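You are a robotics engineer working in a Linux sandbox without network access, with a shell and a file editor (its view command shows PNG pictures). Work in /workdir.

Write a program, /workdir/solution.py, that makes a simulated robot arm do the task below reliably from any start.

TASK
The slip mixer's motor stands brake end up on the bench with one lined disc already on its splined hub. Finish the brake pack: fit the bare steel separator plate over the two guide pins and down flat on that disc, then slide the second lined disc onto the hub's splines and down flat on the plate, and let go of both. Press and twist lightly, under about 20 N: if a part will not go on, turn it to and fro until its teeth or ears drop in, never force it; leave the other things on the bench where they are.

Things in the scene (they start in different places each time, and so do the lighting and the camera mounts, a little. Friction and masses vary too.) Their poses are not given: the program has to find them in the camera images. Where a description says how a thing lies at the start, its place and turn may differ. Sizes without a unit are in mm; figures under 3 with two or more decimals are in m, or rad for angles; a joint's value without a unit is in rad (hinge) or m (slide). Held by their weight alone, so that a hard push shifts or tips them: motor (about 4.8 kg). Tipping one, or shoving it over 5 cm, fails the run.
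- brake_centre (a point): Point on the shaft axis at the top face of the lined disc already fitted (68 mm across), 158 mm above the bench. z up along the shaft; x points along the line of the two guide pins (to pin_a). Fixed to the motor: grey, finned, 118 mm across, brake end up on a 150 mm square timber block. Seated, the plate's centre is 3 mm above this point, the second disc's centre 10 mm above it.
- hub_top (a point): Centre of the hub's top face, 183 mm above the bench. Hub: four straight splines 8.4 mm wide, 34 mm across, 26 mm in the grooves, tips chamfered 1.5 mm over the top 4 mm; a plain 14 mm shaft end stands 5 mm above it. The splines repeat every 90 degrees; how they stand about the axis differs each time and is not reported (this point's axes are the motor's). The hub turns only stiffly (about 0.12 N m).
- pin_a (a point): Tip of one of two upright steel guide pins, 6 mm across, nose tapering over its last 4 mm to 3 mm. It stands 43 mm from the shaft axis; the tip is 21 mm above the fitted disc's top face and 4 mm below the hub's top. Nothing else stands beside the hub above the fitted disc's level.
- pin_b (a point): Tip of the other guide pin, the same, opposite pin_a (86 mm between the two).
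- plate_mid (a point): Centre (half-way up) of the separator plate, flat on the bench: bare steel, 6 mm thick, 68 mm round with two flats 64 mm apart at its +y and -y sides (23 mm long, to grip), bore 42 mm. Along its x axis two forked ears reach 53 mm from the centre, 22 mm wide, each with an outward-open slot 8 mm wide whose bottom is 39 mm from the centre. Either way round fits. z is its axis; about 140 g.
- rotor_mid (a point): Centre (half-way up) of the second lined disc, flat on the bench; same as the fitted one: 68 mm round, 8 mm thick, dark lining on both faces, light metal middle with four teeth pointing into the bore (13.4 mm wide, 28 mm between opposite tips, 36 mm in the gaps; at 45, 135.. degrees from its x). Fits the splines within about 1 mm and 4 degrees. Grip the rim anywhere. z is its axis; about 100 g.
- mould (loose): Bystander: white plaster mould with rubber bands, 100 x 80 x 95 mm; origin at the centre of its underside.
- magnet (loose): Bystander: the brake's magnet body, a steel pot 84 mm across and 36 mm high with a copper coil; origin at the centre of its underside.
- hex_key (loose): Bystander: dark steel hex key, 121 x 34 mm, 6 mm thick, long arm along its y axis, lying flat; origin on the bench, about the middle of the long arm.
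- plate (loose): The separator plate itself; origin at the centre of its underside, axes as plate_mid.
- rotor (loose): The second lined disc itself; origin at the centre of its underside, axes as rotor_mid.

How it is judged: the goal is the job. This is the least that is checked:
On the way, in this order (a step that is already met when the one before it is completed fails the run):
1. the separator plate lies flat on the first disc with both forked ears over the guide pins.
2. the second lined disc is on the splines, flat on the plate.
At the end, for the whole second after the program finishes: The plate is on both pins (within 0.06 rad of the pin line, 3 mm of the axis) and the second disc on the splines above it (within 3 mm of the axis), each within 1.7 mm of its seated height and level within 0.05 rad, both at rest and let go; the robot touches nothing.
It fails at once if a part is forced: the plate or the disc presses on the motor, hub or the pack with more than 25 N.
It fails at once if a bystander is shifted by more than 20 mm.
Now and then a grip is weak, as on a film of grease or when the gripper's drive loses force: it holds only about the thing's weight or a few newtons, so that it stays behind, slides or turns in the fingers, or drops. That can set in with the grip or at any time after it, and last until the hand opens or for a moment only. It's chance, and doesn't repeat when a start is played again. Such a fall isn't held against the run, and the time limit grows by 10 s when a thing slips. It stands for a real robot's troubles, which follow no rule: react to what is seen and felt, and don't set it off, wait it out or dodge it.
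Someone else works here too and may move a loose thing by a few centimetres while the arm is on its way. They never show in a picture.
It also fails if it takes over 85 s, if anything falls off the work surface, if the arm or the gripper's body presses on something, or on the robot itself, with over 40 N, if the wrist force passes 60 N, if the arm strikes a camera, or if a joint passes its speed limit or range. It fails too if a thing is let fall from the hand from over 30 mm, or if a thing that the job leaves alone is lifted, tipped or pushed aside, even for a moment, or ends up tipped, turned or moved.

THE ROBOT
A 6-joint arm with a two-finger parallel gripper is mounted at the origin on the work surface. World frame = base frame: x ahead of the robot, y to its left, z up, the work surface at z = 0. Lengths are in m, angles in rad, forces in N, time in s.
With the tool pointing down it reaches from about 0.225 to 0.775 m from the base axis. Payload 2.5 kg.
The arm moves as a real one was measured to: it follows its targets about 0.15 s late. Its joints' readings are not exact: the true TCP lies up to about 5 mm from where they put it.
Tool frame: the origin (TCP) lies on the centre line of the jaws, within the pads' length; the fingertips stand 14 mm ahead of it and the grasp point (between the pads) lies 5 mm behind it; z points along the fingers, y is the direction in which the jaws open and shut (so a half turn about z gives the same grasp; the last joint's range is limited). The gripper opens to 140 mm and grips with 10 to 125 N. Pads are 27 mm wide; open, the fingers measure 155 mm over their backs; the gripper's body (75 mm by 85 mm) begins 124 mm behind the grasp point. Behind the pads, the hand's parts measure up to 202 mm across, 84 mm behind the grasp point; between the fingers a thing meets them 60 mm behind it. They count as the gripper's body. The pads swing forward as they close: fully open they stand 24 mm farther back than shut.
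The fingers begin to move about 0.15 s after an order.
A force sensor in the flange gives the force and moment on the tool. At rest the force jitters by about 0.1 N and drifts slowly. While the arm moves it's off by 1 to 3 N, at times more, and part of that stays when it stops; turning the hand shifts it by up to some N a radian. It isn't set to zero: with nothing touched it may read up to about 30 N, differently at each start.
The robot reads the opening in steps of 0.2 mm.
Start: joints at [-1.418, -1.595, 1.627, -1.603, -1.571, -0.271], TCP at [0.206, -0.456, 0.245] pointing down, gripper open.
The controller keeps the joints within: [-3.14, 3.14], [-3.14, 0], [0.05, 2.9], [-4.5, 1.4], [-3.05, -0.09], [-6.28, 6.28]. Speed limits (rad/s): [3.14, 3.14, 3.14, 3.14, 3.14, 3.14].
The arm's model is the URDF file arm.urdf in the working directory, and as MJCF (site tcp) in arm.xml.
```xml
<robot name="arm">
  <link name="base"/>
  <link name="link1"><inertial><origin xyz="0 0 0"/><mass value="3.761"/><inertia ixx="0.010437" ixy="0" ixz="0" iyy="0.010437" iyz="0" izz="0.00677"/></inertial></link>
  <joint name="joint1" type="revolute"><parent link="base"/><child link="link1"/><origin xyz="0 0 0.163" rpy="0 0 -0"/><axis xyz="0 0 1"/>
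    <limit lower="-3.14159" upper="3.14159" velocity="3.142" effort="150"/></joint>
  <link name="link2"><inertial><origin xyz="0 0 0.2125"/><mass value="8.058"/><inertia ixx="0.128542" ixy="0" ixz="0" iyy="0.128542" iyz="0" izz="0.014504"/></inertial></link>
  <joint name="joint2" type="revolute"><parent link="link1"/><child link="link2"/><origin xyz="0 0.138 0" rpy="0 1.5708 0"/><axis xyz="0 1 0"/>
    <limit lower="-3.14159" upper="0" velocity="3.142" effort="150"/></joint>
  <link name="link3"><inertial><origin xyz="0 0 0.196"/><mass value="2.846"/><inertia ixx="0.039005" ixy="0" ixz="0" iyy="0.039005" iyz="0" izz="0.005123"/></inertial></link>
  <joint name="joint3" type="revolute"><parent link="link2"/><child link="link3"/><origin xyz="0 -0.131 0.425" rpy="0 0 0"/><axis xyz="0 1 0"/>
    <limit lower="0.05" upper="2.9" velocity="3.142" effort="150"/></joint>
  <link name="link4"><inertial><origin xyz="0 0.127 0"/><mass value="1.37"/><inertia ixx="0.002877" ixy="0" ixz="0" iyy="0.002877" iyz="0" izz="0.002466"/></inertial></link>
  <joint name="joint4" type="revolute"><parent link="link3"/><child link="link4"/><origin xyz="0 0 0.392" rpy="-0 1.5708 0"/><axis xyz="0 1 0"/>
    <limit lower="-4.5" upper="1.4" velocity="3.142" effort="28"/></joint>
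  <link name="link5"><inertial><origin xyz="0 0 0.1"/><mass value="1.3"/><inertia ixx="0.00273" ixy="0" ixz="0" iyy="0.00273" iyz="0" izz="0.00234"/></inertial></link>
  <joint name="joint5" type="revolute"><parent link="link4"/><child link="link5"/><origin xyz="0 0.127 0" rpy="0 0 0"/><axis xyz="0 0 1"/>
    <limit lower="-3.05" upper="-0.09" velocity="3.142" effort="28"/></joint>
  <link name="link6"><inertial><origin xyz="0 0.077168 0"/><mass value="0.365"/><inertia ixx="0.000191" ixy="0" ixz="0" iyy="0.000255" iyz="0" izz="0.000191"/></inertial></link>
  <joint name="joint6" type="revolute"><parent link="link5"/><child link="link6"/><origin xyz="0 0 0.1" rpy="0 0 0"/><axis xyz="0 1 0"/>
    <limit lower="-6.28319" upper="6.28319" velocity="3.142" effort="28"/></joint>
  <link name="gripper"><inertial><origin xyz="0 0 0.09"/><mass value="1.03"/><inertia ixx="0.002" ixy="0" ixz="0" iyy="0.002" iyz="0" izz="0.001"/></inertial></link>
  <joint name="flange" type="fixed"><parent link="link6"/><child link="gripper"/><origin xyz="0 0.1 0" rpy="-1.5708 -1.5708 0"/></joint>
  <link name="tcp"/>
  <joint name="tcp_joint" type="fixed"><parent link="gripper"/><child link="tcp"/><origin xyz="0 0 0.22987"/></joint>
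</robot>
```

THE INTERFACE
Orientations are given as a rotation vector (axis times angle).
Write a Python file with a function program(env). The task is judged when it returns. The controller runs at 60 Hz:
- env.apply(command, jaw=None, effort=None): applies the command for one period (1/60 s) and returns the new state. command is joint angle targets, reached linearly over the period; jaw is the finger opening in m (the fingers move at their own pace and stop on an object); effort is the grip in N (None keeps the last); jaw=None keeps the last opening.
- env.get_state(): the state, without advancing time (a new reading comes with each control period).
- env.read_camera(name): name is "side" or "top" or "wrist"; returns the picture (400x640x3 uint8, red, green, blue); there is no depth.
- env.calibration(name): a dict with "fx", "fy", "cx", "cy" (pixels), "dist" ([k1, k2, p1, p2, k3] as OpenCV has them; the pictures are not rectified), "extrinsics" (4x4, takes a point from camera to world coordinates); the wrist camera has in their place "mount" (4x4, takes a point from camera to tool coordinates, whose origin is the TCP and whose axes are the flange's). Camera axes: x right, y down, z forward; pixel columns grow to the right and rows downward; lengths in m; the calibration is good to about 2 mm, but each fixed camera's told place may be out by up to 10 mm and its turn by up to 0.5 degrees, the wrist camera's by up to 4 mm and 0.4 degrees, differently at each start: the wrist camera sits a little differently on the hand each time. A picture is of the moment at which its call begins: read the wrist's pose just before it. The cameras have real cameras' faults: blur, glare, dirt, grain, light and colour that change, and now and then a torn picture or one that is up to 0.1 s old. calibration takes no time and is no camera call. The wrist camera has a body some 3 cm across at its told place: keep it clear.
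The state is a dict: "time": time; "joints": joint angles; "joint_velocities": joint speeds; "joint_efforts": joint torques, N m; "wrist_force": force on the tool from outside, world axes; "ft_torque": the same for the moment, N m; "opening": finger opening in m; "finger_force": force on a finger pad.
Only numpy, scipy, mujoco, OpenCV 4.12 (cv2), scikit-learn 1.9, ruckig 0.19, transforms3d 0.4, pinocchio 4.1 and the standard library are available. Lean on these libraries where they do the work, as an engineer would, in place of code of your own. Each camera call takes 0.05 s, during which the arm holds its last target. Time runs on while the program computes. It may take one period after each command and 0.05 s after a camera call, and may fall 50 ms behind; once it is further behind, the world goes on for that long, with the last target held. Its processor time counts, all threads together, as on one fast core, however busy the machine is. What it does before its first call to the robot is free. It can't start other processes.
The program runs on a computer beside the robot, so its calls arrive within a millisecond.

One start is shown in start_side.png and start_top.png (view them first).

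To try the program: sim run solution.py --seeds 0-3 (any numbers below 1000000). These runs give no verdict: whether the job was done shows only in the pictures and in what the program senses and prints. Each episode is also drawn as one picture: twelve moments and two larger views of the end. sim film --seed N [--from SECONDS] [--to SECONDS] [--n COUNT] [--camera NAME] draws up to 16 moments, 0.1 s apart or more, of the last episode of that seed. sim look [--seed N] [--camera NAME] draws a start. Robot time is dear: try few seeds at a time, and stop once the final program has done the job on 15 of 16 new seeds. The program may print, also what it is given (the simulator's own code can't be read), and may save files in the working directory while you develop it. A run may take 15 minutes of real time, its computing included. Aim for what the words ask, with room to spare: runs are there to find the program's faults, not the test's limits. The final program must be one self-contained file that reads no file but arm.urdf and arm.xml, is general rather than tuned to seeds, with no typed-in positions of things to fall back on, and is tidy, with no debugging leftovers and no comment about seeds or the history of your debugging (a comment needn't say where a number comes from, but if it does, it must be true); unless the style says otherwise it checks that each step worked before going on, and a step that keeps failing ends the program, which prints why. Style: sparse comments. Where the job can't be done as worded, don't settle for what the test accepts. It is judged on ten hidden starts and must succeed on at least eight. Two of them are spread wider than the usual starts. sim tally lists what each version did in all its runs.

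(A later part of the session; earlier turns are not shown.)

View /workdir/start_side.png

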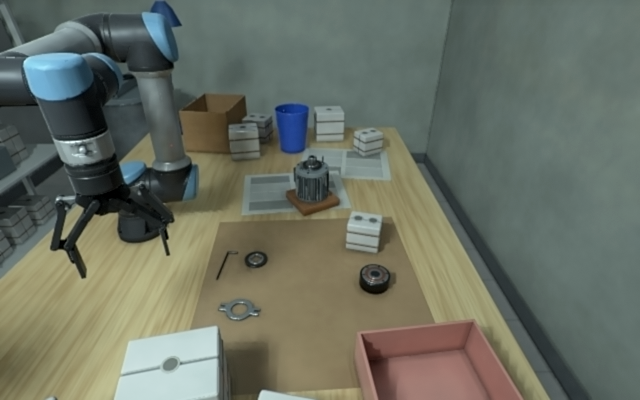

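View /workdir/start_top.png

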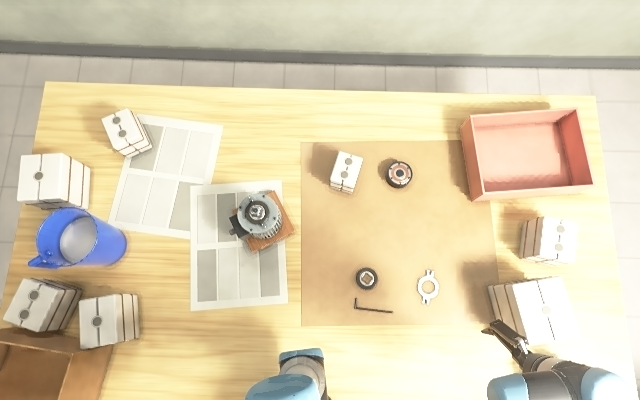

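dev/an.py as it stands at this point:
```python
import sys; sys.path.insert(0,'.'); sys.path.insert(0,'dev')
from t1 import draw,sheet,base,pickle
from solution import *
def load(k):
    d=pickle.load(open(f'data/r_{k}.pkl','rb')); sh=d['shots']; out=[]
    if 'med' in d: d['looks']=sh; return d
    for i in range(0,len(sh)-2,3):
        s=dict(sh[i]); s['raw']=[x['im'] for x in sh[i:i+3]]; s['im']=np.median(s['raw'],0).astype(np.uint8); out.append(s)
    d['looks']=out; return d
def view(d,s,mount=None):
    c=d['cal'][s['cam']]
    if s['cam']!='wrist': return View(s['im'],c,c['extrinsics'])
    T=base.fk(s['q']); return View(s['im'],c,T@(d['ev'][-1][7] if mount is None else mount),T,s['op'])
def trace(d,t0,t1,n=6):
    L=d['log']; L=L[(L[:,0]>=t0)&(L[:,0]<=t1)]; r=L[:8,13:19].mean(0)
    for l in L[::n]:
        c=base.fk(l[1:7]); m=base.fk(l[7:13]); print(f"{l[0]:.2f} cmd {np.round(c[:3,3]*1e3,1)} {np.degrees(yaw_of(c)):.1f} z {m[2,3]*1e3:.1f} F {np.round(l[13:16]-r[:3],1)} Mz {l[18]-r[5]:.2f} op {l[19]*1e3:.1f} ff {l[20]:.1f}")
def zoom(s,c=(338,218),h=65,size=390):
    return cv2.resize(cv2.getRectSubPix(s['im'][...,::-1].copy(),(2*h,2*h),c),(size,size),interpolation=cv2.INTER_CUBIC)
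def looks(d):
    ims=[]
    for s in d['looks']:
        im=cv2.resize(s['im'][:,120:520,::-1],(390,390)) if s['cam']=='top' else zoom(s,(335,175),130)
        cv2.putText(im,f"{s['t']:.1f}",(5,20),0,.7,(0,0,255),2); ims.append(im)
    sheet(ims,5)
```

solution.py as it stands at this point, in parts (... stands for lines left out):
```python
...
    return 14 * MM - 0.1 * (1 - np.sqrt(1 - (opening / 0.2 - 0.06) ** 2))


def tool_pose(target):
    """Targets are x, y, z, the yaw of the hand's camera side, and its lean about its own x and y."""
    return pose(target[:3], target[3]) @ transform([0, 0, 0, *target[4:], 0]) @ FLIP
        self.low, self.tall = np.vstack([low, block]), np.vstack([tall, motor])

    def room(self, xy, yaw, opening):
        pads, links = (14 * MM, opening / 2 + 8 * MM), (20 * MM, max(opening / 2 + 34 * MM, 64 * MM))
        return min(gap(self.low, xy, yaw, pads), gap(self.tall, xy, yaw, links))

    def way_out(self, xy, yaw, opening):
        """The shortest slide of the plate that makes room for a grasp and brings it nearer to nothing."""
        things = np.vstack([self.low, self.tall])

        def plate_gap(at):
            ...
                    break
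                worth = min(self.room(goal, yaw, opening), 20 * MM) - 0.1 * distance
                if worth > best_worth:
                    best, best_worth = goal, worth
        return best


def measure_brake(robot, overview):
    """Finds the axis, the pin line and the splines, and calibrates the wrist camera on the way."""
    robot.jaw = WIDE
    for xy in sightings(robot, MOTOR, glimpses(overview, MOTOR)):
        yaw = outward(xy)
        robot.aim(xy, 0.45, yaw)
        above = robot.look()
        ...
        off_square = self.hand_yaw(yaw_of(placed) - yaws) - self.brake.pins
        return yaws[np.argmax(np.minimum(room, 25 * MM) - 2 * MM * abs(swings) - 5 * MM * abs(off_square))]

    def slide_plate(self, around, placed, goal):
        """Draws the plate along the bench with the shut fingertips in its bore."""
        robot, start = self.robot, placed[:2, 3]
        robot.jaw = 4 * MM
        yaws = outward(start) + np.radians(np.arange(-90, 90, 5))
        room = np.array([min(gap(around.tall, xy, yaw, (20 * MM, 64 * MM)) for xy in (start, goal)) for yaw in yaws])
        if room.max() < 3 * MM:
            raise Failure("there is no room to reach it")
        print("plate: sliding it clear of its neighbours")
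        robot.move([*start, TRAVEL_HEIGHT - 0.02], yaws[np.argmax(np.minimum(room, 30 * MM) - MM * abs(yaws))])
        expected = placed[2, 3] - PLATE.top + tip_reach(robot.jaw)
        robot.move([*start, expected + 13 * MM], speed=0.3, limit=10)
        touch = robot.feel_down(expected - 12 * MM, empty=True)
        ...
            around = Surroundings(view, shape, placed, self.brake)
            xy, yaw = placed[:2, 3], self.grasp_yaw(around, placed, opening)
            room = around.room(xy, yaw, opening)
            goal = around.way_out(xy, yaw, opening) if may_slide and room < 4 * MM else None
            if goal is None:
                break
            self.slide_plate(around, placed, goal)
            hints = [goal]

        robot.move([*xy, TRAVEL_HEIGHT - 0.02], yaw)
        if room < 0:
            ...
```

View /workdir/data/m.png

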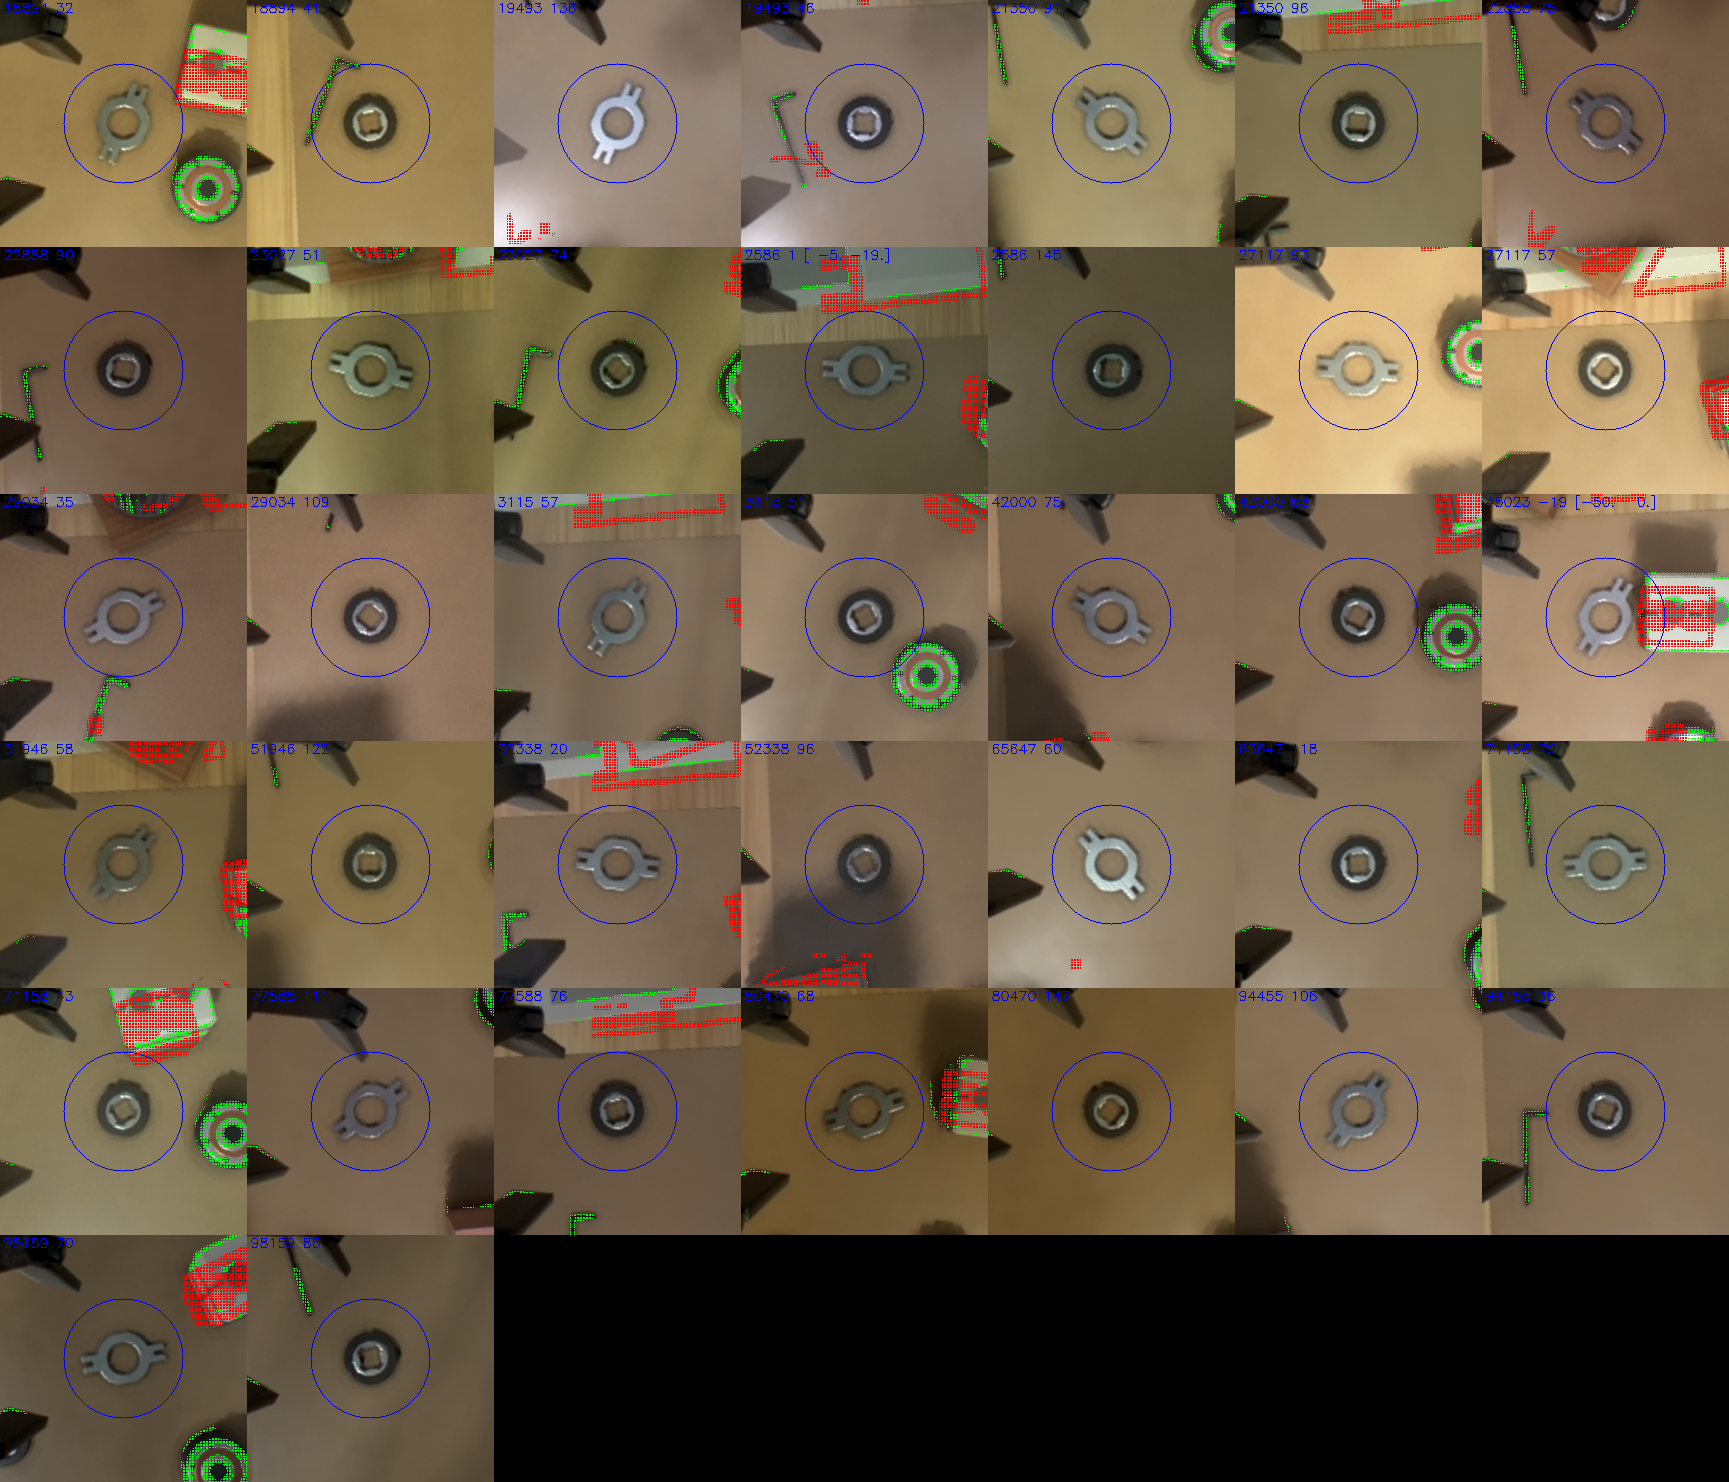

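```bash
cd /workdir; python - <<'E'
s=open('solution.py').read()
def rep(a,b):
    global s
    assert s.count(a)==1,(s.count(a),a); s=s.replace(a,b)
rep('''        """The shortest slide of the plate that makes room for a grasp and brings it nearer to nothing."""
''','''        """A short slide of the plate that makes room for a grasp, as (goal, hand yaw), or None."""
''')
rep('''                    best, best_worth = goal, worth
        return best
''','''                    best, best_worth = goal, worth
        if best is None:
            return None
        swings = np.radians(np.arange(-90, 90, 5))
        yaws = outward(xy) + swings
        room = np.array([min(gap(self.tall, at, turn, links(0)) for at in (xy, best)) for turn in yaws])
        choice = np.argmax(np.minimum(room, 30 * MM) - MM * abs(swings))
        return (best, yaws[choice]) if room[choice] > 3 * MM else None
''')
rep('''        pads, links = (14 * MM, opening / 2 + 8 * MM), (20 * MM, max(opening / 2 + 34 * MM, 64 * MM))
        return min(gap(self.low, xy, yaw, pads), gap(self.tall, xy, yaw, links))''','''        return min(gap(self.low, xy, yaw, pads(opening)), gap(self.tall, xy, yaw, links(opening)))''')
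rep('''def tool_pose(target):''','''def pads(opening):
    """Half the hand's footprint at the fingertips."""
    return 14 * MM, opening / 2 + 8 * MM


def links(opening):
    """Half the hand's footprint at the fingers' links."""
    return 20 * MM, max(opening / 2 + 34 * MM, 64 * MM)


def tool_pose(target):''')
rep('''    def slide_plate(self, around, placed, goal):''','''    def slide_plate(self, placed, goal, yaw):''')
a=s.index("        yaws = outward(start)"); b=s.index("        expected = placed[2, 3] - PLATE.top")
s=s[:a]+'''        print("plate: sliding it clear of its neighbours")
        robot.move([*start, TRAVEL_HEIGHT - 0.02], yaw)
'''+s[b:]
rep('''            goal = around.way_out(xy, yaw, opening) if may_slide and room < 4 * MM else None
            if goal is None:
                break
            self.slide_plate(around, placed, goal)
            hints = [goal]
''','''            slide = around.way_out(xy, yaw, opening) if may_slide and room < 4 * MM else None
            if slide is None:
                break
            self.slide_plate(placed, *slide)
            hints = slide[:1]
''')
open('solution.py','w').write(s)
E
cat solution.py dev/rec.py > dev/run.py; for s in 23 25 22; do sim run dev/run.py --seeds $s | grep -v "1 run"; done; sim film --seed 23 --from 10.5 --to 25 --n 12 --camera wrist
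```

```text
seed 23: ran (63.24 s, 1.24 s of it while the program computed)
  peaks (forces smoothed over 0.04 s; joint_speed as a share of its limit): {'wrist_N': 9.38, 'joint_speed': 0.7}; upsets: ['plate was moved 27 mm at 8.8 s']
  printed:
      brake [546.6 149.3 159.6] y-26.3 t0.0 -12.9
      [7.9-9.7] find  | [650.  -77.3   5. ] y59.8 t0.0
    plate: sliding it clear of its neighbours
      [16.3-17.2] find  | [ 613.2 -112.1    4.7] y63.7 t0.0
      [7.9-23.8] pick_from_bench [ 0.2 -0.2 -7.8] y0.2 t0.0
      [26.5-26.9] check_hold [ 0.2 -0.2 -7.8] y0.2 t0.0
      [26.9-33.1] insert True Fmax 6.8 before-seat 1.2 Mz 0.04 stop-err -1.1 minff 40
      [34.0-34.4] look_on_brake  | [547.2 149.1 164. ] y-26.6 t2.3
    plate seated at 34.4 s
      [34.4-36.6] find  | [ 495.9 -266.2    8.5] y-25.3 t0.0
      [34.4-42.8] pick_from_bench None
    disc: it fell from the hand
      [44.4-45.3] find  | [ 496.  -266.4    8.2] y-26.0 t0.0
      [44.4-51.6] pick_from_bench [ 0.1 -0.  -4.9] y12.5 t0.0
      [54.6-54.8] check_hold [ 0.1 -0.  -4.9] y12.5 t0.0
      [54.8-60.2] insert True Fmax 6.9 before-seat 1.1 Mz 0.04 stop-err -0.4 minff 41
      [61.1-61.6] look_on_brake  | [546.7 149.1 173. ] y-12.6 t3.0
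    disc seated at 61.6 s
    rec 45023
seed 23 drawn, picture: /workdir/pics/film_25_23.png
seed 25: ran (46.33 s, 0.93 s of it while the program computed)
  peaks (forces smoothed over 0.04 s; joint_speed as a share of its limit): {'wrist_N': 9.51, 'joint_speed': 0.7}
  printed:
      brake [546.1  81.2 159.1] y-8.6 t0.0 36.2
      [8.0-10.4] find  | [ 379.1 -326.5    4.1] y85.8 t0.0
      [8.0-17.0] pick_from_bench [-0.  -0.3 -6.8] y179.7 t0.0
      [20.1-20.3] check_hold [-0.  -0.3 -6.8] y179.7 t0.0
      [20.3-26.2] insert True Fmax 7.2 before-seat 1.3 Mz 0.04 stop-err 0.7 minff 40
      [27.1-27.5] look_on_brake  | [545.6  81.1 164.2] y-8.5 t1.8
    plate seated at 27.5 s
      [27.5-29.2] find  | [ 572.3 -156.3    6. ] y-42.1 t0.0
      [27.5-35.2] pick_from_bench [ 0.1 -0.4 -5.6] y-41.6 t0.0
      [37.4-37.7] check_hold [ 0.1 -0.4 -5.6] y-41.6 t0.0
      [37.7-43.2] insert True Fmax 6.7 before-seat 1.5 Mz 0.03 stop-err -0.6 minff 41
      [44.1-44.7] look_on_brake  | [546.4  81.2 172.7] y34.1 t2.6
    disc seated at 44.7 s
    rec 87099
seed 25 drawn, picture: /workdir/pics/film_26_25.png
seed 22: ran (46.76 s, 0.68 s of it while the program computed)
  peaks (forces smoothed over 0.04 s; joint_speed as a share of its limit): {'wrist_N': 10.45, 'joint_speed': 0.7}
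  printed:
      brake [574.9 145.3 160. ] y10.7 t0.0 97.1
      [8.3-10.2] find  | [438.9 -39.3   6. ] y-50.2 t0.0
      [8.3-16.6] pick_from_bench [ 0.1 -0.2 -7.6] y-0.1 t0.0
      [18.7-19.1] check_hold [ 0.1 -0.2 -7.6] y-0.1 t0.0
      [19.1-25.1] insert True Fmax 7.1 before-seat 1.3 Mz 0.04 stop-err -0.9 minff 40
      [26.0-26.4] look_on_brake  | [575.2 145.1 165.3] y10.4 t0.5
    plate seated at 26.4 s
      [26.4-28.7] find  | [ 427.1 -301.7    8.4] y-14.8 t0.0
      [26.4-34.9] pick_from_bench [ 0.1 -0.1 -4.5] y-4.7 t0.0
      [38.2-38.4] check_hold [ 0.1 -0.1 -4.5] y-4.7 t0.0
      [38.4-43.9] insert True Fmax 6.5 before-seat 1.1 Mz 0.04 stop-err -0.3 minff 41
      [44.7-45.2] look_on_brake  | [574.7 144.9 172.3] y5.9 t3.7
    disc seated at 45.2 s
    rec 41600
seed 22 drawn, picture: /workdir/pics/film_27_22.png
picture: /workdir/pics/part_2_23.png
```

View /workdir/pics/part_2_23.png

```bash
cd /workdir; python - <<'E'
import sys; sys.path.insert(0,'dev')
from an import *
d=load(45023); trace(d,10.5,16,12); print(); trace(d,41.5,42.8,5)
E
sed -n '/^# -* robot/,$p' solution.py; awk 'length>120' solution.py
```

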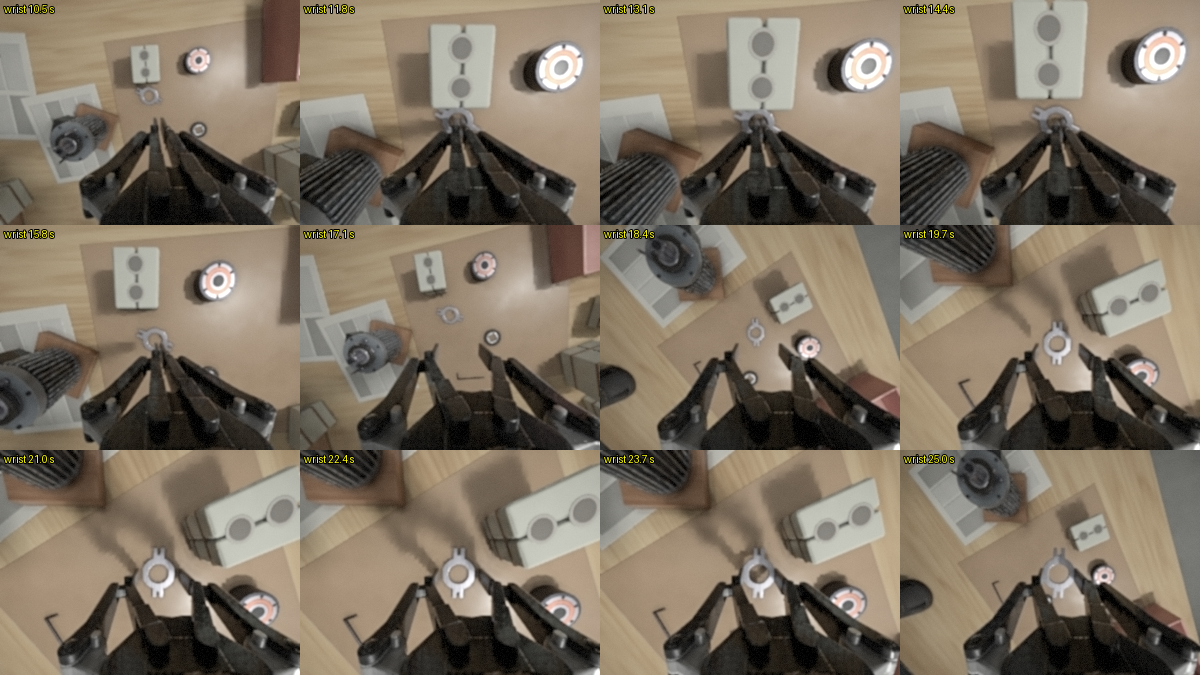

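```text
10.51 cmd [635.5 -82.4 209.3] -2.9 z 220.1 F [-1.8 -0.   1.4] Mz 0.01 op 7.7 ff 0.0
10.71 cmd [650.  -77.3 205. ] -1.8 z 207.5 F [-0.8 -0.2  0.2] Mz -0.00 op 4.0 ff 0.0
10.91 cmd [650.  -77.3 195.8] -1.8 z 203.6 F [-1.6 -0.4  0.1] Mz -0.03 op 4.0 ff 0.0
11.11 cmd [650.  -77.3 157.9] -1.8 z 185.1 F [-2.2 -0.5 -0.2] Mz -0.04 op 4.0 ff 0.0
11.31 cmd [650.  -77.3 100.7] -1.8 z 139.8 F [-2.   0.7  2.1] Mz -0.03 op 4.0 ff 0.0
11.51 cmd [650.  -77.3  50.4] -1.8 z 83.8 F [-0.4  0.5  2. ] Mz -0.03 op 4.0 ff 0.0
11.71 cmd [650.  -77.3  27.5] -1.8 z 42.1 F [-1.6  0.6 -0.3] Mz -0.03 op 4.0 ff 0.0
11.91 cmd [650.  -77.3  25.9] -1.8 z 27.4 F [-1.5 -0.4  0.1] Mz -0.02 op 4.0 ff 0.0
12.11 cmd [650.  -77.3  25.6] -1.8 z 26.0 F [-1.4 -0.1  0.8] Mz -0.03 op 4.0 ff 0.0
12.31 cmd [650.  -77.3  24.2] -1.8 z 25.2 F [-1.7 -0.3  0.4] Mz -0.03 op 4.0 ff 0.0
12.51 cmd [650.  -77.3  22.8] -1.8 z 23.8 F [-1.6  0.2  0.5] Mz -0.03 op 4.0 ff 0.0
12.71 cmd [650.  -77.3  21.4] -1.8 z 22.4 F [-1.2 -0.2  0.4] Mz -0.05 op 4.0 ff 0.0
12.91 cmd [650.  -77.3  20. ] -1.8 z 21.0 F [-1.3  0.1 -0. ] Mz -0.02 op 4.0 ff 0.0
13.11 cmd [650.  -77.3  18.6] -1.8 z 19.6 F [-1.7  0.3 -0.2] Mz -0.03 op 4.0 ff 0.0
13.31 cmd [650.  -77.3  17.2] -1.8 z 18.2 F [-1.4 -0.2  0.5] Mz -0.03 op 4.0 ff 0.0
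13.51 cmd [650.  -77.3  15.8] -1.8 z 16.8 F [-2.1 -0.4 -0. ] Mz -0.02 op 4.0 ff 0.0
13.71 cmd [650.  -77.3  18.2] -1.8 z 17.2 F [-1.8 -0.5 -0.9] Mz -0.03 op 4.0 ff 0.0
13.91 cmd [648.9 -78.4  18.2] -1.8 z 18.1 F [-1.6 -1.  -0.4] Mz -0.03 op 4.0 ff 0.0
14.11 cmd [643.3 -84.   18.2] -1.8 z 18.2 F [-1.6  0.1 -0.5] Mz -0.03 op 4.0 ff 0.0
14.31 cmd [633.4 -93.9  18.2] -1.8 z 18.2 F [-1.1  0.9 -1. ] Mz -0.04 op 4.0 ff 0.1
14.51 cmd [ 622.4 -104.9   18.2] -1.8 z 18.2 F [-1.1  0.1 -0.4] Mz -0.03 op 4.0 ff 0.1
14.71 cmd [ 614.1 -113.2   18.2] -1.8 z 18.2 F [-1.3 -0.4 -1.5] Mz -0.05 op 4.0 ff 0.1
14.91 cmd [ 610.6 -116.7   18.2] -1.8 z 18.2 F [-0.9  0.3 -0.1] Mz -0.06 op 4.0 ff 0.1
15.11 cmd [ 611.4 -115.9   18.2] -1.8 z 18.2 F [-1.2 -0.4 -0.4] Mz -0.05 op 4.0 ff 0.1
15.31 cmd [ 612.5 -114.8   20.2] -1.8 z 18.3 F [-1.2  0.2 -0.5] Mz -0.04 op 4.0 ff 0.0
15.51 cmd [ 612.5 -114.8   47.6] -1.8 z 26.9 F [-2.3  0.7 -0.5] Mz -0.03 op 4.0 ff 0.0
15.71 cmd [ 612.5 -114.8  107.2] -1.8 z 65.5 F [-3.8  0.6 -0.9] Mz -0.02 op 4.0 ff 0.0
15.91 cmd [ 612.5 -114.8  173.7] -1.8 z 128.6 F [-1.8  0.4  1.8] Mz -0.02 op 4.0 ff 0.0

41.51 cmd [ 495.9 -265.8   13.1] -38.2 z 13.1 F [-0.1  0.  -0.1] Mz -0.00 op 84.0 ff 0.0
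41.59 cmd [ 495.9 -265.8   13.1] -38.2 z 13.1 F [0.1 0.1 0. ] Mz 0.01 op 84.0 ff 0.0
41.67 cmd [ 495.9 -265.8   13.1] -38.2 z 13.1 F [ 0.1  0.1 -0.3] Mz -0.00 op 69.9 ff 0.0
41.76 cmd [ 495.9 -265.8   13.1] -38.2 z 13.7 F [-0.8  0.9  6.7] Mz 0.01 op 65.1 ff 40.2
41.84 cmd [ 495.9 -265.8   13.1] -38.2 z 13.7 F [-0.9  0.9  6.9] Mz 0.01 op 65.1 ff 40.2
41.92 cmd [ 495.9 -265.8   13.1] -38.2 z 13.6 F [ 0.2 -0.8 -0.4] Mz 0.01 op 65.6 ff 32.9
42.01 cmd [ 495.9 -265.8   13.4] -38.2 z 13.2 F [ 0.4  0.1 -0. ] Mz -0.00 op 67.9 ff 4.5
42.09 cmd [ 495.9 -265.8   16.5] -38.2 z 13.4 F [ 0.4  0.3 -0.7] Mz 0.00 op 68.0 ff 4.1
42.17 cmd [ 495.9 -265.8   23.2] -38.2 z 15.1 F [ 0.3  0.1 -1. ] Mz 0.00 op 67.9 ff 3.5
42.26 cmd [ 495.9 -265.8   31.1] -38.2 z 19.7 F [-0.  -0.3 -0.5] Mz 0.00 op 67.9 ff 1.3
42.34 cmd [ 495.9 -265.8   36.6] -38.2 z 26.4 F [ 0.2 -1.2  0.9] Mz 0.01 op 48.4 ff 0.0
42.42 cmd [ 495.9 -265.8   38.1] -38.2 z 32.5 F [0.4 0.  0.5] Mz 0.01 op 48.0 ff 0.0
42.51 cmd [ 495.9 -265.8   38.1] -38.2 z 36.2 F [0.2 0.3 0.4] Mz 0.02 op 48.0 ff 0.0
42.59 cmd [ 495.9 -265.8   38.1] -38.2 z 37.5 F [ 0.1 -0.2 -0.6] Mz 0.01 op 48.0 ff 0.0
42.67 cmd [ 495.9 -265.8   38.1] -38.2 z 38.0 F [-0.3 -0.3 -0.9] Mz 0.00 op 48.0 ff 0.0
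42.76 cmd [ 495.9 -265.8   38.1] -38.2 z 38.1 F [-0.4  0.  -0.7] Mz 0.00 op 48.0 ff 0.0
# ---------------------------------------------------------------- robot

FLIP = np.diag([1.0, -1, -1, 1])
UPRIGHT = (0.0, 0.0)
GRIP_FORCE = 40.0
TRAVEL_HEIGHT = 0.225
WIDE = 0.115


def tip_reach(opening):
    """How far the fingertips stand ahead of the TCP; the pads swing on links of about 0.1 m."""
    return 14 * MM - 0.1 * (1 - np.sqrt(1 - (opening / 0.2 - 0.06) ** 2))


def pads(opening):
    """Half the hand's footprint at the fingertips."""
    return 14 * MM, opening / 2 + 8 * MM


def links(opening):
    """Half the hand's footprint at the fingers' links."""
    return 20 * MM, max(opening / 2 + 34 * MM, 64 * MM)


def tool_pose(target):
    """Targets are x, y, z, the yaw of the hand's camera side, and its lean about its own x and y."""
    return pose(target[:3], target[3]) @ transform([0, 0, 0, *target[4:], 0]) @ FLIP


class Robot:
    def __init__(self, env):
        self.model = mujoco.MjModel.from_xml_path("arm.xml")
        self.data = mujoco.MjData(self.model)
        self.env = env
        self.state = env.get_state()
        self.joints = np.array(self.state["joints"])
        self.target = np.r_[self.tool[:3, 3], yaw_of(self.tool), *UPRIGHT]
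        self.wrist = env.calibration("wrist")
        self.mount = np.array(self.wrist["mount"])
        self.jaw = self.state["opening"]

    @property
    def tool(self):
        return self.forward(self.state["joints"])

    @property
    def hand(self):
        """The TCP's pose with z up; grips are poses in this frame."""
        return self.tool @ FLIP

    @property
    def wrench(self):
        """Force, and the moment about the vertical."""
        return np.r_[self.state["wrist_force"], self.state["ft_torque"][2]]

    def forward(self, joints):
        self.data.qpos[:] = joints
        mujoco.mj_kinematics(self.model, self.data)
        matrix = np.eye(4)
        matrix[:3, :3], matrix[:3, 3] = self.data.site("tcp").xmat.reshape(3, 3), self.data.site("tcp").xpos
        return matrix

    def inverse(self, target, joints):
        goal, jacobian = tool_pose(target), np.zeros((6, 6))
        for _ in range(40):
            now = self.forward(joints)
            error = np.r_[goal[:3, 3] - now[:3, 3], Rotation.from_matrix(goal[:3, :3] @ now[:3, :3].T).as_rotvec()]
            if abs(error).max() < 1e-5:
                if np.all((joints > self.model.jnt_range[:, 0] + 0.02) & (joints < self.model.jnt_range[:, 1] - 0.02)):
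                    return joints
                break
            mujoco.mj_comPos(self.model, self.data)
            mujoco.mj_jacSite(self.model, self.data, jacobian[:3], jacobian[3:], self.model.site("tcp").id)
            joints = joints + np.clip(np.linalg.solve(jacobian, error), -0.3, 0.3)
        raise Failure(f"{np.round(target[:3], 3)} is out of reach")

    def step(self, target):
        self.joints = self.inverse(target, self.joints)
        self.target = np.array(target, float)
        self.state = self.env.apply(self.joints, jaw=self.jaw, effort=GRIP_FORCE)

    def wait(self, seconds):
        """Holds still and returns the mean wrench."""
        readings = []
        for _ in range(round(seconds / DT)):
            self.step(self.target)
            readings.append(self.wrench)
        return np.mean(readings, axis=0)

    def move(self, position, yaw=None, lean=UPRIGHT, speed=0.5, limit=None):
        """A straight minimum-jerk move; with a force limit, backs off and fails on meeting something."""
        start = self.target
        change = np.r_[position, start[3] if yaw is None else yaw, lean] - start
        path = [self.joints]
        for share in np.linspace(0.125, 1, 8):
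            path.append(self.inverse(start + share * change, path[-1]))
        distance, swing = np.linalg.norm(change[:3]), 8 * abs(np.diff(path, axis=0)).max()
        duration = max(1.875 * distance / speed, np.sqrt(5.8 * distance / 1.6),
                       1.875 * swing / 2.3, np.sqrt(5.8 * swing / 9), 0.15)
        before = self.wrench
        for u in np.linspace(0, 1, int(duration / DT) + 2)[1:]:
            self.step(start + change * u ** 3 * (10 - 15 * u + 6 * u * u))
            if limit and (before - self.wrench)[:3] @ change[:3] > limit * distance:
                self.recoil(-np.sign(change[2]) * MM)
                raise Failure("the hand met something on its way")

    def recoil(self, height):
        """Brings the target, which runs ahead of the arm, back to the arm and height above it."""
        goal = np.r_[self.tool[:2, 3], self.tool[2, 3] + height, self.target[3:]]
        while (gap := np.linalg.norm(goal - self.target)) > 1e-9:
            self.step(self.target + (goal - self.target) * min(1.0, 8 * MM / gap))

    def travel(self, xy, yaw, height=TRAVEL_HEIGHT, speed=0.5):
        if self.target[2] < TRAVEL_HEIGHT - 0.02:
            self.move([*self.target[:2], TRAVEL_HEIGHT], speed=speed)
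        self.move([*xy, height], yaw, speed=speed)

    def feel_down(self, floor, empty):
        """Lowers the hand until it touches, and returns the height at which it did."""
        self.wait(0.15)
        rest = self.wait(0.1)
        while not (self.wrench[2] - rest[2] > 5 or (empty and self.state["finger_force"] > 0.8)):
            if self.target[2] < floor:
                raise Failure("felt nothing where the bench should be")
            self.step(self.target - [0, 0, 7 * MM * DT, 0, 0, 0])
        height = self.tool[2, 3]
        self.recoil(0.5 * MM)
        return height

    def close_softly(self, width):
        """Closes on a thing that cannot slide to the middle, moving the hand to it instead."""
        rest = self.wait(0.1)
        for _ in range(round(5 / DT)):
            push = (self.wrench - rest)[:3]
            size = np.linalg.norm(push)
            if size < 3:
                self.jaw -= 12 * MM * DT
            if self.jaw < width - 8 * MM or (self.state["finger_force"] > 12 and size < 6):
                return
            self.step(self.target + np.r_[0.4 * MM * DT * push * max(0.0, 1 - 1.5 / (size + 1e-9)), 0, 0, 0])
        raise Failure("the fingers met something as they closed")

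    def picture(self, camera):
        """The median of three frames, which is rid of tears and some grain."""
        a, b, c = (self.env.read_camera(camera) for _ in range(3))
        return np.maximum(np.minimum(a, b), np.minimum(np.maximum(a, b), c))

    def look(self):
        """A wrist view, taken once the arm stands still."""
        for _ in range(40):
            if abs(self.state["joints"] - self.joints).max() < 6e-4:
                break
            self.step(self.target)
        self.wait(0.08)
        tool, opening = self.tool, self.state["opening"]
        return View(self.picture("wrist"), self.wrist, tool @ self.mount, tool, opening)

    def overview(self):
        calibration = self.env.calibration("top")
        return View(self.picture("top"), calibration, np.array(calibration["extrinsics"]))

    def aim(self, point, height, yaw, lean=UPRIGHT):
        """Brings the camera to the given height straight above point."""
        offset = tool_pose([0, 0, 0, yaw, *lean])[:3, :3] @ self.mount[:3, 3]
        self.move(np.r_[point[:2], height] - offset, yaw, lean)


# ---------------------------------------------------------------- task

VIEWPOINTS = (0.42, -0.15), (0.42, 0.2), (0.3, -0.3)
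GLIMPSED, SEEN = 0.5, 0.56
ATTEMPTS = 5


def outward(xy):
    return np.arctan2(xy[1], xy[0])


def glimpses(view, shape):
    for score, placed in search(view, shape, pose([0.45, 0, shape.top]), 0.56, 4):
        if score > GLIMPSED and 0.22 < np.linalg.norm(placed[:2, 3]) < 0.8:
            yield placed[:2, 3]


def sightings(robot, shape, hints):
    """Places worth a closer look: the hints, then whatever a tour of the bench turns up."""
    yield from hints
    for viewpoint in VIEWPOINTS:
        robot.travel(viewpoint, 0.0, height=0.3)
        yield from glimpses(robot.look(), shape)
        yield from glimpses(robot.overview(), shape)


@dataclass
class Brake:
    pose: np.ndarray      # centre of the fitted disc's top face, x along the pin line
    splines: float        # world yaw

    @property
    def axis(self):
        return self.pose[:2, 3]

    @property
    def pins(self):
        return yaw_of(self.pose)

    def level(self, height):
        """A true height on the motor as the arm and its camera measure it."""
        return self.pose[2, 3] + height - DISC_TOP

    def follow(self, view):
        """Moves with the motor if its flange and bolts show that it has been nudged."""
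        now = fit([view], MOTOR.marks, self.pose, AT_HEIGHT, reaches=(6, 3, 1.5))[0]
        if view.match(MOTOR.marks, now) > max(SEEN, view.match(MOTOR.marks, self.pose) + 0.2):
            self.splines += nearest(yaw_of(now) - self.pins, np.pi, 0)
            self.pose = pose(now[:3, 3], nearest(yaw_of(now), np.pi, self.pins))


class Surroundings:
    """What stands around a part on the bench, and the room that leaves the hand."""

    def __init__(self, view, shape, placed, brake):
        low, tall = obstacles(view, shape, placed)
        block, motor = (edges[:, :2] @ brake.pose[:2, :2].T + brake.axis
                        for edges in (repeated(4, line((75, -75), (75, 75))), arc(68)))
        self.low, self.tall = np.vstack([low, block]), np.vstack([tall, motor])

    def room(self, xy, yaw, opening):
        return min(gap(self.low, xy, yaw, pads(opening)), gap(self.tall, xy, yaw, links(opening)))

    def way_out(self, xy, yaw, opening):
        """A short slide of the plate that makes room for a grasp, as (goal, hand yaw), or None."""
        things = np.vstack([self.low, self.tall])

        def plate_gap(at):
            return min(gap(things, at, yaw, half) for half in ((53 * MM, 11 * MM), (26 * MM, 30 * MM)))

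        least = min(plate_gap(xy), 10 * MM) - MM
        best, best_worth = None, self.room(xy, yaw, opening) + 2 * MM
        for direction in heading(np.radians(np.arange(0, 360, 15))).T:
            for distance in np.arange(10, 90, 10) * MM:
                goal = xy + distance * direction
                if plate_gap(goal) < least:
                    break
                worth = min(self.room(goal, yaw, opening), 20 * MM) - 0.1 * distance
                if worth > best_worth:
                    best, best_worth = goal, worth
        if best is None:
            return None
        swings = np.radians(np.arange(-90, 90, 5))
        yaws = outward(xy) + swings
        room = np.array([min(gap(self.tall, at, turn, links(0)) for at in (xy, best)) for turn in yaws])
        choice = np.argmax(np.minimum(room, 30 * MM) - MM * abs(swings))
        return (best, yaws[choice]) if room[choice] > 3 * MM else None


def measure_brake(robot, overview):
    """Finds the axis, the pin line and the splines, and calibrates the wrist camera on the way."""
    robot.jaw = WIDE
    for xy in sightings(robot, MOTOR, glimpses(overview, MOTOR)):
        yaw = outward(xy)
        robot.aim(xy, 0.45, yaw)
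        above = robot.look()
        score, motor = search(above, MOTOR, pose([*xy, DISC_TOP]), 0.05, 2)[0]
        if score > SEEN:
            break
    else:
        raise Failure("the motor is nowhere to be seen")
< truncated lines 314-355 >
... self.insert(self.check_hold(grip))
            except Failure as why:
                print(f"{shape.name}: {why}")
                if self.carrying and self.holding():
                    self.put_back()
                    at_brake = False
            self.let_go()
            hints, astray = [robot.target[:2]], None
            if at_brake:
                view, astray = self.look_on_brake()
                if felt_home if astray is None else self.seated(astray):
                    print(f"{shape.name} seated at {robot.state['time']:.1f} s")
                    return
                hints = glimpses(view, shape)
        raise Failure(f"the {shape.name} is not seated after {ATTEMPTS} attempts")

    def hand_yaw(self, turn_in_hand):
        """The hand's yaw that lines the part up, with the fingers as far from the pins as can be."""
        wanted = self.brake.pins if self.shape is PLATE else self.brake.splines
        return nearest(wanted - turn_in_hand, self.shape.period, self.brake.pins)

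    def holding(self):
        return abs(self.robot.state["opening"] - self.shape.width + 3 * MM) < 8 * MM

    def grip_intact(self):
        state = self.robot.state
        return state["finger_force"] > 0.6 * GRIP_FORCE and abs(state["opening"] - self.grip_opening) < 0.7 * MM

    def find(self, hints):
        robot, shape = self.robot, self.shape
        for xy in sightings(robot, shape, hints):
            if np.linalg.norm(xy - self.brake.axis) < 0.07:
                continue
            robot.aim(xy * max(1.0, 0.32 / np.linalg.norm(xy)), 0.44, outward(xy))
            view = robot.look()
            score, placed = search(view, shape, pose([*xy, shape.top]), 0.12, 3)[0]
            if score > SEEN:
                return view, placed
        raise Failure("nowhere to be seen")

    def grasp_yaw(self, around, placed, opening):
        xy = placed[:2, 3]
        if self.shape is PLATE:
            return nearest(yaw_of(placed), np.pi, outward(xy))
        swings = np.radians(np.arange(-90, 90, 5))
        yaws = outward(xy) + swings
        room = np.array([around.room(xy, yaw, opening) for yaw in yaws])
        off_square = self.hand_yaw(yaw_of(placed) - yaws) - self.brake.pins
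        return yaws[np.argmax(np.minimum(room, 25 * MM) - 2 * MM * abs(swings) - 5 * MM * abs(off_square))]

    def slide_plate(self, placed, goal, yaw):
        """Draws the plate along the bench with the shut fingertips in its bore."""
        robot, start = self.robot, placed[:2, 3]
        robot.jaw = 4 * MM
        print("plate: sliding it clear of its neighbours")
        robot.move([*start, TRAVEL_HEIGHT - 0.02], yaw)
        expected = placed[2, 3] - PLATE.top + tip_reach(robot.jaw)
        robot.move([*start, expected + 13 * MM], speed=0.3, limit=10)
        touch = robot.feel_down(expected - 12 * MM, empty=True)
        robot.move([*start, touch + 1.5 * MM])
        slack = 6 * MM * (goal - start) / np.linalg.norm(goal - start)
        robot.move([*(goal + slack), touch + 1.5 * MM], speed=0.08, limit=8)
        robot.move([*(goal + slack / 2), touch + 1.5 * MM])
        robot.move([*robot.target[:2], TRAVEL_HEIGHT], speed=0.35)

    def pick_from_bench(self, hints):
        robot, shape = self.robot, self.shape
        opening = shape.width + 16 * MM
        for may_slide in (shape is PLATE, shape is PLATE, False):
            robot.jaw = opening
            view, placed = self.find(hints)
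            around = Surroundings(view, shape, placed, self.brake)
            xy, yaw = placed[:2, 3], self.grasp_yaw(around, placed, opening)
            room = around.room(xy, yaw, opening)
            slide = around.way_out(xy, yaw, opening) if may_slide and room < 4 * MM else None
            if slide is None:
                break
            self.slide_plate(placed, *slide)
            hints = slide[:1]

        robot.move([*xy, TRAVEL_HEIGHT - 0.02], yaw)
        if room < 0:
            robot.move([*xy, MOULD_TOP + 20 * MM], speed=0.35, limit=10)
        robot.move([*xy, 0.055], speed=0.025 if room < 0 else 0.35, limit=5 if room < 0 else 10)
        near = robot.look()
        score, placed = search(near, shape, pose([*xy, shape.top]), 0.05, 2)[0]
        if score < GLIMPSED or np.linalg.norm(placed[:2, 3] - xy) > np.clip(room - 4 * MM, 4 * MM, 15 * MM):
            raise Failure("it has been moved")
        if shape is PLATE:
            yaw = nearest(yaw_of(placed), np.pi, yaw)

        # The part is thinner than the arm's height error, so the fingertips feel for the bench.
        expected = placed[2, 3] - shape.top + tip_reach(robot.jaw)
        robot.move([*placed[:2, 3], expected + 10 * MM], yaw, speed=0.025 if room < 0 else 0.12, limit=8)
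        touch = robot.feel_down(expected - 12 * MM, empty=True)
        swing = tip_reach(shape.width - 3 * MM) - tip_reach(robot.jaw)
        robot.move([*robot.target[:2], touch + swing + 0.6 * MM])
        view = robot.look()
        placed = fit([near, view], shape.edges, placed)[0]
        if view.match(shape.edges, placed) < 0.45:
            raise Failure("it is no longer between the fingers")
        grip = self.grasp(placed)
        if self.home is None:
            self.home = robot.target.copy()

        self.carrying = True
        robot.move(robot.target[:3] + [0, 0, 25 * MM], speed=0.1)
        grip = self.see_held(grip)
        if not self.grip_intact():
            raise Failure("it slipped in the fingers")
        return grip

    def pick_from_brake(self, placed):
        """Takes up a part that was left or dropped on the brake, the hand leaning as the part does."""
        robot, shape = self.robot, self.shape
        robot.jaw = shape.width + 16 * MM
        yaw = nearest(yaw_of(placed), np.pi, self.brake.pins) if shape is PLATE else self.brake.pins
        normal = placed[:3, 2] if tilt_of(placed) > 0.1 else np.array([0, 0, 1.0])
        axis = np.cross([0, 0, 1], normal @ pose([0, 0, 0], yaw)[:3, :3])[:2]
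        lean = axis / np.sinc(np.arccos(normal[2]) / np.pi)
        goal = placed[:3, 3] + normal * (tip_reach(shape.width) - shape.top + MM)
        robot.move(goal + normal * 40 * MM, yaw, lean)
        robot.move(goal, yaw, lean, speed=0.035, limit=6)
        robot.wait(0.25)
        robot.close_softly(shape.width)
        grip = self.grasp(placed)
        robot.move([*robot.target[:2], robot.target[2] + 8 * MM], lean=lean, speed=0.015, limit=12)
        robot.move([*robot.target[:2], TRAVEL_HEIGHT], lean=lean, speed=0.06, limit=10)
        self.carrying = True
        # With the hub behind it, the disc's teeth cannot be told from the splines.
        robot.move([*(robot.target[:2] - 0.07 * heading(yaw)), TRAVEL_HEIGHT])
        self.brake.follow(robot.look())
        return self.see_held(grip, turn_known=False)

    def grasp(self, placed):
        robot = self.robot
        grip = np.linalg.inv(robot.hand) @ placed
        robot.jaw = self.shape.width - 20 * MM
        robot.wait(0.5)
        self.grip_opening = robot.state["opening"]
        if not self.holding():
            raise Failure("the fingers did not close on it")
        return pose([grip[0, 3], 0, grip[2, 3]], yaw_of(grip))

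    def see_held(self, grip, turn_known=True):
        """Measures the grip anew, its depth taken as known; fails if the part is gone or askew."""
        view, shape = self.robot.look(), self.shape
        if not self.holding():
            raise Failure("it fell from the hand")
        expected = self.robot.hand @ grip
        score, level = search(view, shape, expected, 12 * MM, 1, AT_HEIGHT, 0.35 if turn_known else None)[0]
        kept = fit([view], shape.edges, expected, AT_HEIGHT)[0]
        if turn_known and view.match(shape.edges, kept) > score - 0.08 * self.grip_intact():
            level = kept
        free = fit([view], shape.edges, level, LOOSE)[0]
        grip = np.linalg.inv(self.robot.hand) @ level
        if view.match(shape.edges, free) < 0.35 or tilt_of(free) > 0.13 or abs(grip[0, 3]) > 8 * MM:
            raise Failure("it hangs askew in the fingers")
        return grip

    def check_hold(self, grip):
        """The bench is the plainer background, so the first measurement stands unless the part has shifted."""
        now = self.see_held(grip)
        change = np.linalg.inv(grip) @ now
        turned = abs(nearest(yaw_of(change), self.shape.period, 0)) > (0.025 if self.shape is PLATE else 0.06)
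        return now if turned or np.linalg.norm(change[:2, 3]) > MM else grip

    def put_back(self):
        robot, home = self.robot, self.home
        if np.linalg.norm(robot.target[:2] - home[:2]) > 15 * MM:
            robot.travel(home[:2], home[3], speed=0.4)
        try:
            if robot.target[2] > home[2] + 35 * MM:
                robot.move([*robot.target[:2], home[2] + 30 * MM], speed=0.35, limit=10)
            robot.move([*robot.target[:2], home[2] + 6 * MM], speed=0.04, limit=5)
            robot.feel_down(home[2] - 10 * MM, empty=False)
        except Failure as why:
            print(f"{self.shape.name}: putting it back, {why}")

    def let_go(self):
        robot = self.robot
        self.carrying = False
        robot.jaw = self.shape.width + 14 * MM
        robot.wait(0.45)
        robot.move([*robot.target[:2], max(robot.target[2], TRAVEL_HEIGHT)], lean=robot.target[4:], speed=0.35)

    def insert(self, grip):
        """Lowers the part with a light press, giving way sideways and turning it to and fro where it stops.

        Returns whether it was felt to land at its seat in a sound grip.
        """
        robot, brake, shape = self.robot, self.brake, self.shape
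        centre, yaw = brake.axis.copy(), self.hand_yaw(yaw_of(grip))
        top, bottom = (brake.level(height) + shape.top - grip[2, 3] for height in (HUB_TOP, self.seat))
        if shape is PLATE:
            sweeps, rate, lever = (2, -2, 4, -4, 7, -7), 0.07, 43 * MM
        else:
            sweeps, rate, lever = (7, -7, 18, -18, 100, -100), 0.33, 25 * MM
        clear_of_pins = brake.pins - 0.87, brake.pins + 0.87
        turns = list(np.clip(yaw + np.radians(sweeps), *clear_of_pins))

        def hand_over(xy, turn):
            return xy - pose([0, 0, 0], turn)[:2, :2] @ grip[:2, 3]

        robot.move([*hand_over(centre, yaw), top + 6 * MM], yaw, speed=0.1, limit=6)
        robot.wait(0.25)
        rest = robot.wait(0.15)
        wrench, heights, searched, jammed = np.zeros(4), [], 0.0, 0.0
        while self.holding():
            wrench += 0.5 * (robot.wrench - rest - wrench)
            sideways = wrench[:2] * max(0.0, 1 - 1.5 / (np.linalg.norm(wrench[:2]) + 1e-9))
            twist = wrench[3] - np.clip(wrench[3], -0.05, 0.05)
            load = np.linalg.norm([max(wrench[2], 0), 0.7 * np.linalg.norm(sideways), 0.5 * twist / lever])
            height = robot.tool[2, 3]
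            heights.append(height)
            stopped = len(heights) > 20 and heights[-20] - height < 0.3 * MM and load > 3
            engaged = height < top - 10 * MM
            landed = stopped and height < bottom + 5 * MM
            given_up = not turns or jammed > 1.5 or len(heights) * DT > 22
            if landed or height < bottom - 5 * MM or (engaged and given_up):
                robot.recoil(0.0)
                return landed and self.grip_intact()
            if given_up:
                self.carrying = False
                robot.move([*robot.target[:2], top + 10 * MM], speed=0.025, limit=10)
                self.carrying = True
                raise Failure("it would not go on")

            centre += np.clip(0.3 * MM * sideways, -3 * MM, 3 * MM) * DT
            centre = np.clip(centre, brake.axis - 4 * MM, brake.axis + 4 * MM)
            yaw += np.clip(0.12 * twist, -0.1, 0.1) * DT
            if stopped:
                searched += DT * (not engaged)
                jammed += DT * engaged
                yaw += np.clip(turns[0] - yaw, -rate * DT, rate * DT)
                if abs(turns[0] - yaw) < 1e-6 or twist * np.sign(yaw - turns[0]) > 0.12:
                    turns.pop(0)
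            wobble = min(0.5 * searched, 1.5) * MM * heading(3.0 * searched)
            # The target's lead over the arm sets the speed in the air and the press in contact.
            lead = max(0.07 * MM * (11.5 - load), -0.8 * MM)
            if engaged and load < 2.5 and height > bottom + 6 * MM:
                lead += 0.5 * MM
            robot.step([*hand_over(centre + wobble, yaw), height - lead, yaw, *UPRIGHT])
        robot.recoil(0.0)
        raise Failure("it slipped from the hand on the way down")

    def look_on_brake(self):
        """A view from above the brake, and the part's pose if it lies there."""
        robot, brake, shape = self.robot, self.brake, self.shape
        # Only the plate's ears and the disc's dark lining differ from what is there without them.
        telltale, enough = (shape.marks, 0.45) if shape is PLATE else (shape.rings, 0.58)
        robot.jaw = WIDE
        robot.travel(brake.axis, brake.pins)
        robot.wait(0.15)
        views = [robot.look()]
        brake.follow(views[0])
        in_place = pose([*brake.axis, brake.level(self.seat) + shape.top], self.hand_yaw(0))
        placed = fit(views, shape.edges, in_place, LOOSE)[0]
        if views[0].match(telltale, placed) > enough and self.seated(placed):
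            return views[0], placed

        robot.move([*(brake.axis - 0.08 * heading(brake.pins)), TRAVEL_HEIGHT])
        views.append(robot.look())
        planes = [pose([*brake.axis, brake.level(z) + shape.top]) for z in np.linspace(self.seat, HUB_TOP, 3)]
        planes += [transform([*brake.axis, brake.level(z), *(tilt * heading(direction)), 0])
                   for z, tilt in ((HUB_TOP, 0.3), (HUB_TOP - 3 * MM, 0.6)) for direction in np.arange(8) * np.pi / 4]
        guesses = sorted((search(views[1], shape, plane, 35 * MM, 1, LOOSE)[0] for plane in planes),
                         key=lambda item: -item[0])
        found = np.array([fit(views, shape.edges, guess, LOOSE, reaches=(5, 3, 2, 1.5))[0] for _, guess in guesses[:6]])
        placed = found[np.argmax(sum(view.match(shape.edges, found) for view in views))]
        return views[1], (placed if np.mean([view.match(telltale, placed) for view in views]) > enough else None)

    def seated(self, placed):
        error = np.linalg.inv(self.brake.pose) @ placed
        on_pins = self.shape is DISC or abs(nearest(yaw_of(error), np.pi, 0)) < 0.06
        return (on_pins and np.linalg.norm(error[:2, 3]) < 3 * MM and tilt_of(error) < 0.12
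                and abs(error[2, 3] - (self.seat + self.shape.top - DISC_TOP)) < 5 * MM)


def program(env):
    cv2.setNumThreads(1)
    robot = Robot(env)
    try:
        overview = robot.overview()
        brake = measure_brake(robot, overview)
        Fitting(robot, brake, PLATE, DISC_TOP).run(overview)
        Fitting(robot, brake, DISC, DISC_TOP + PLATE.top).run(overview)
    except Failure as why:
        print(f"Stopped: {why}")
```

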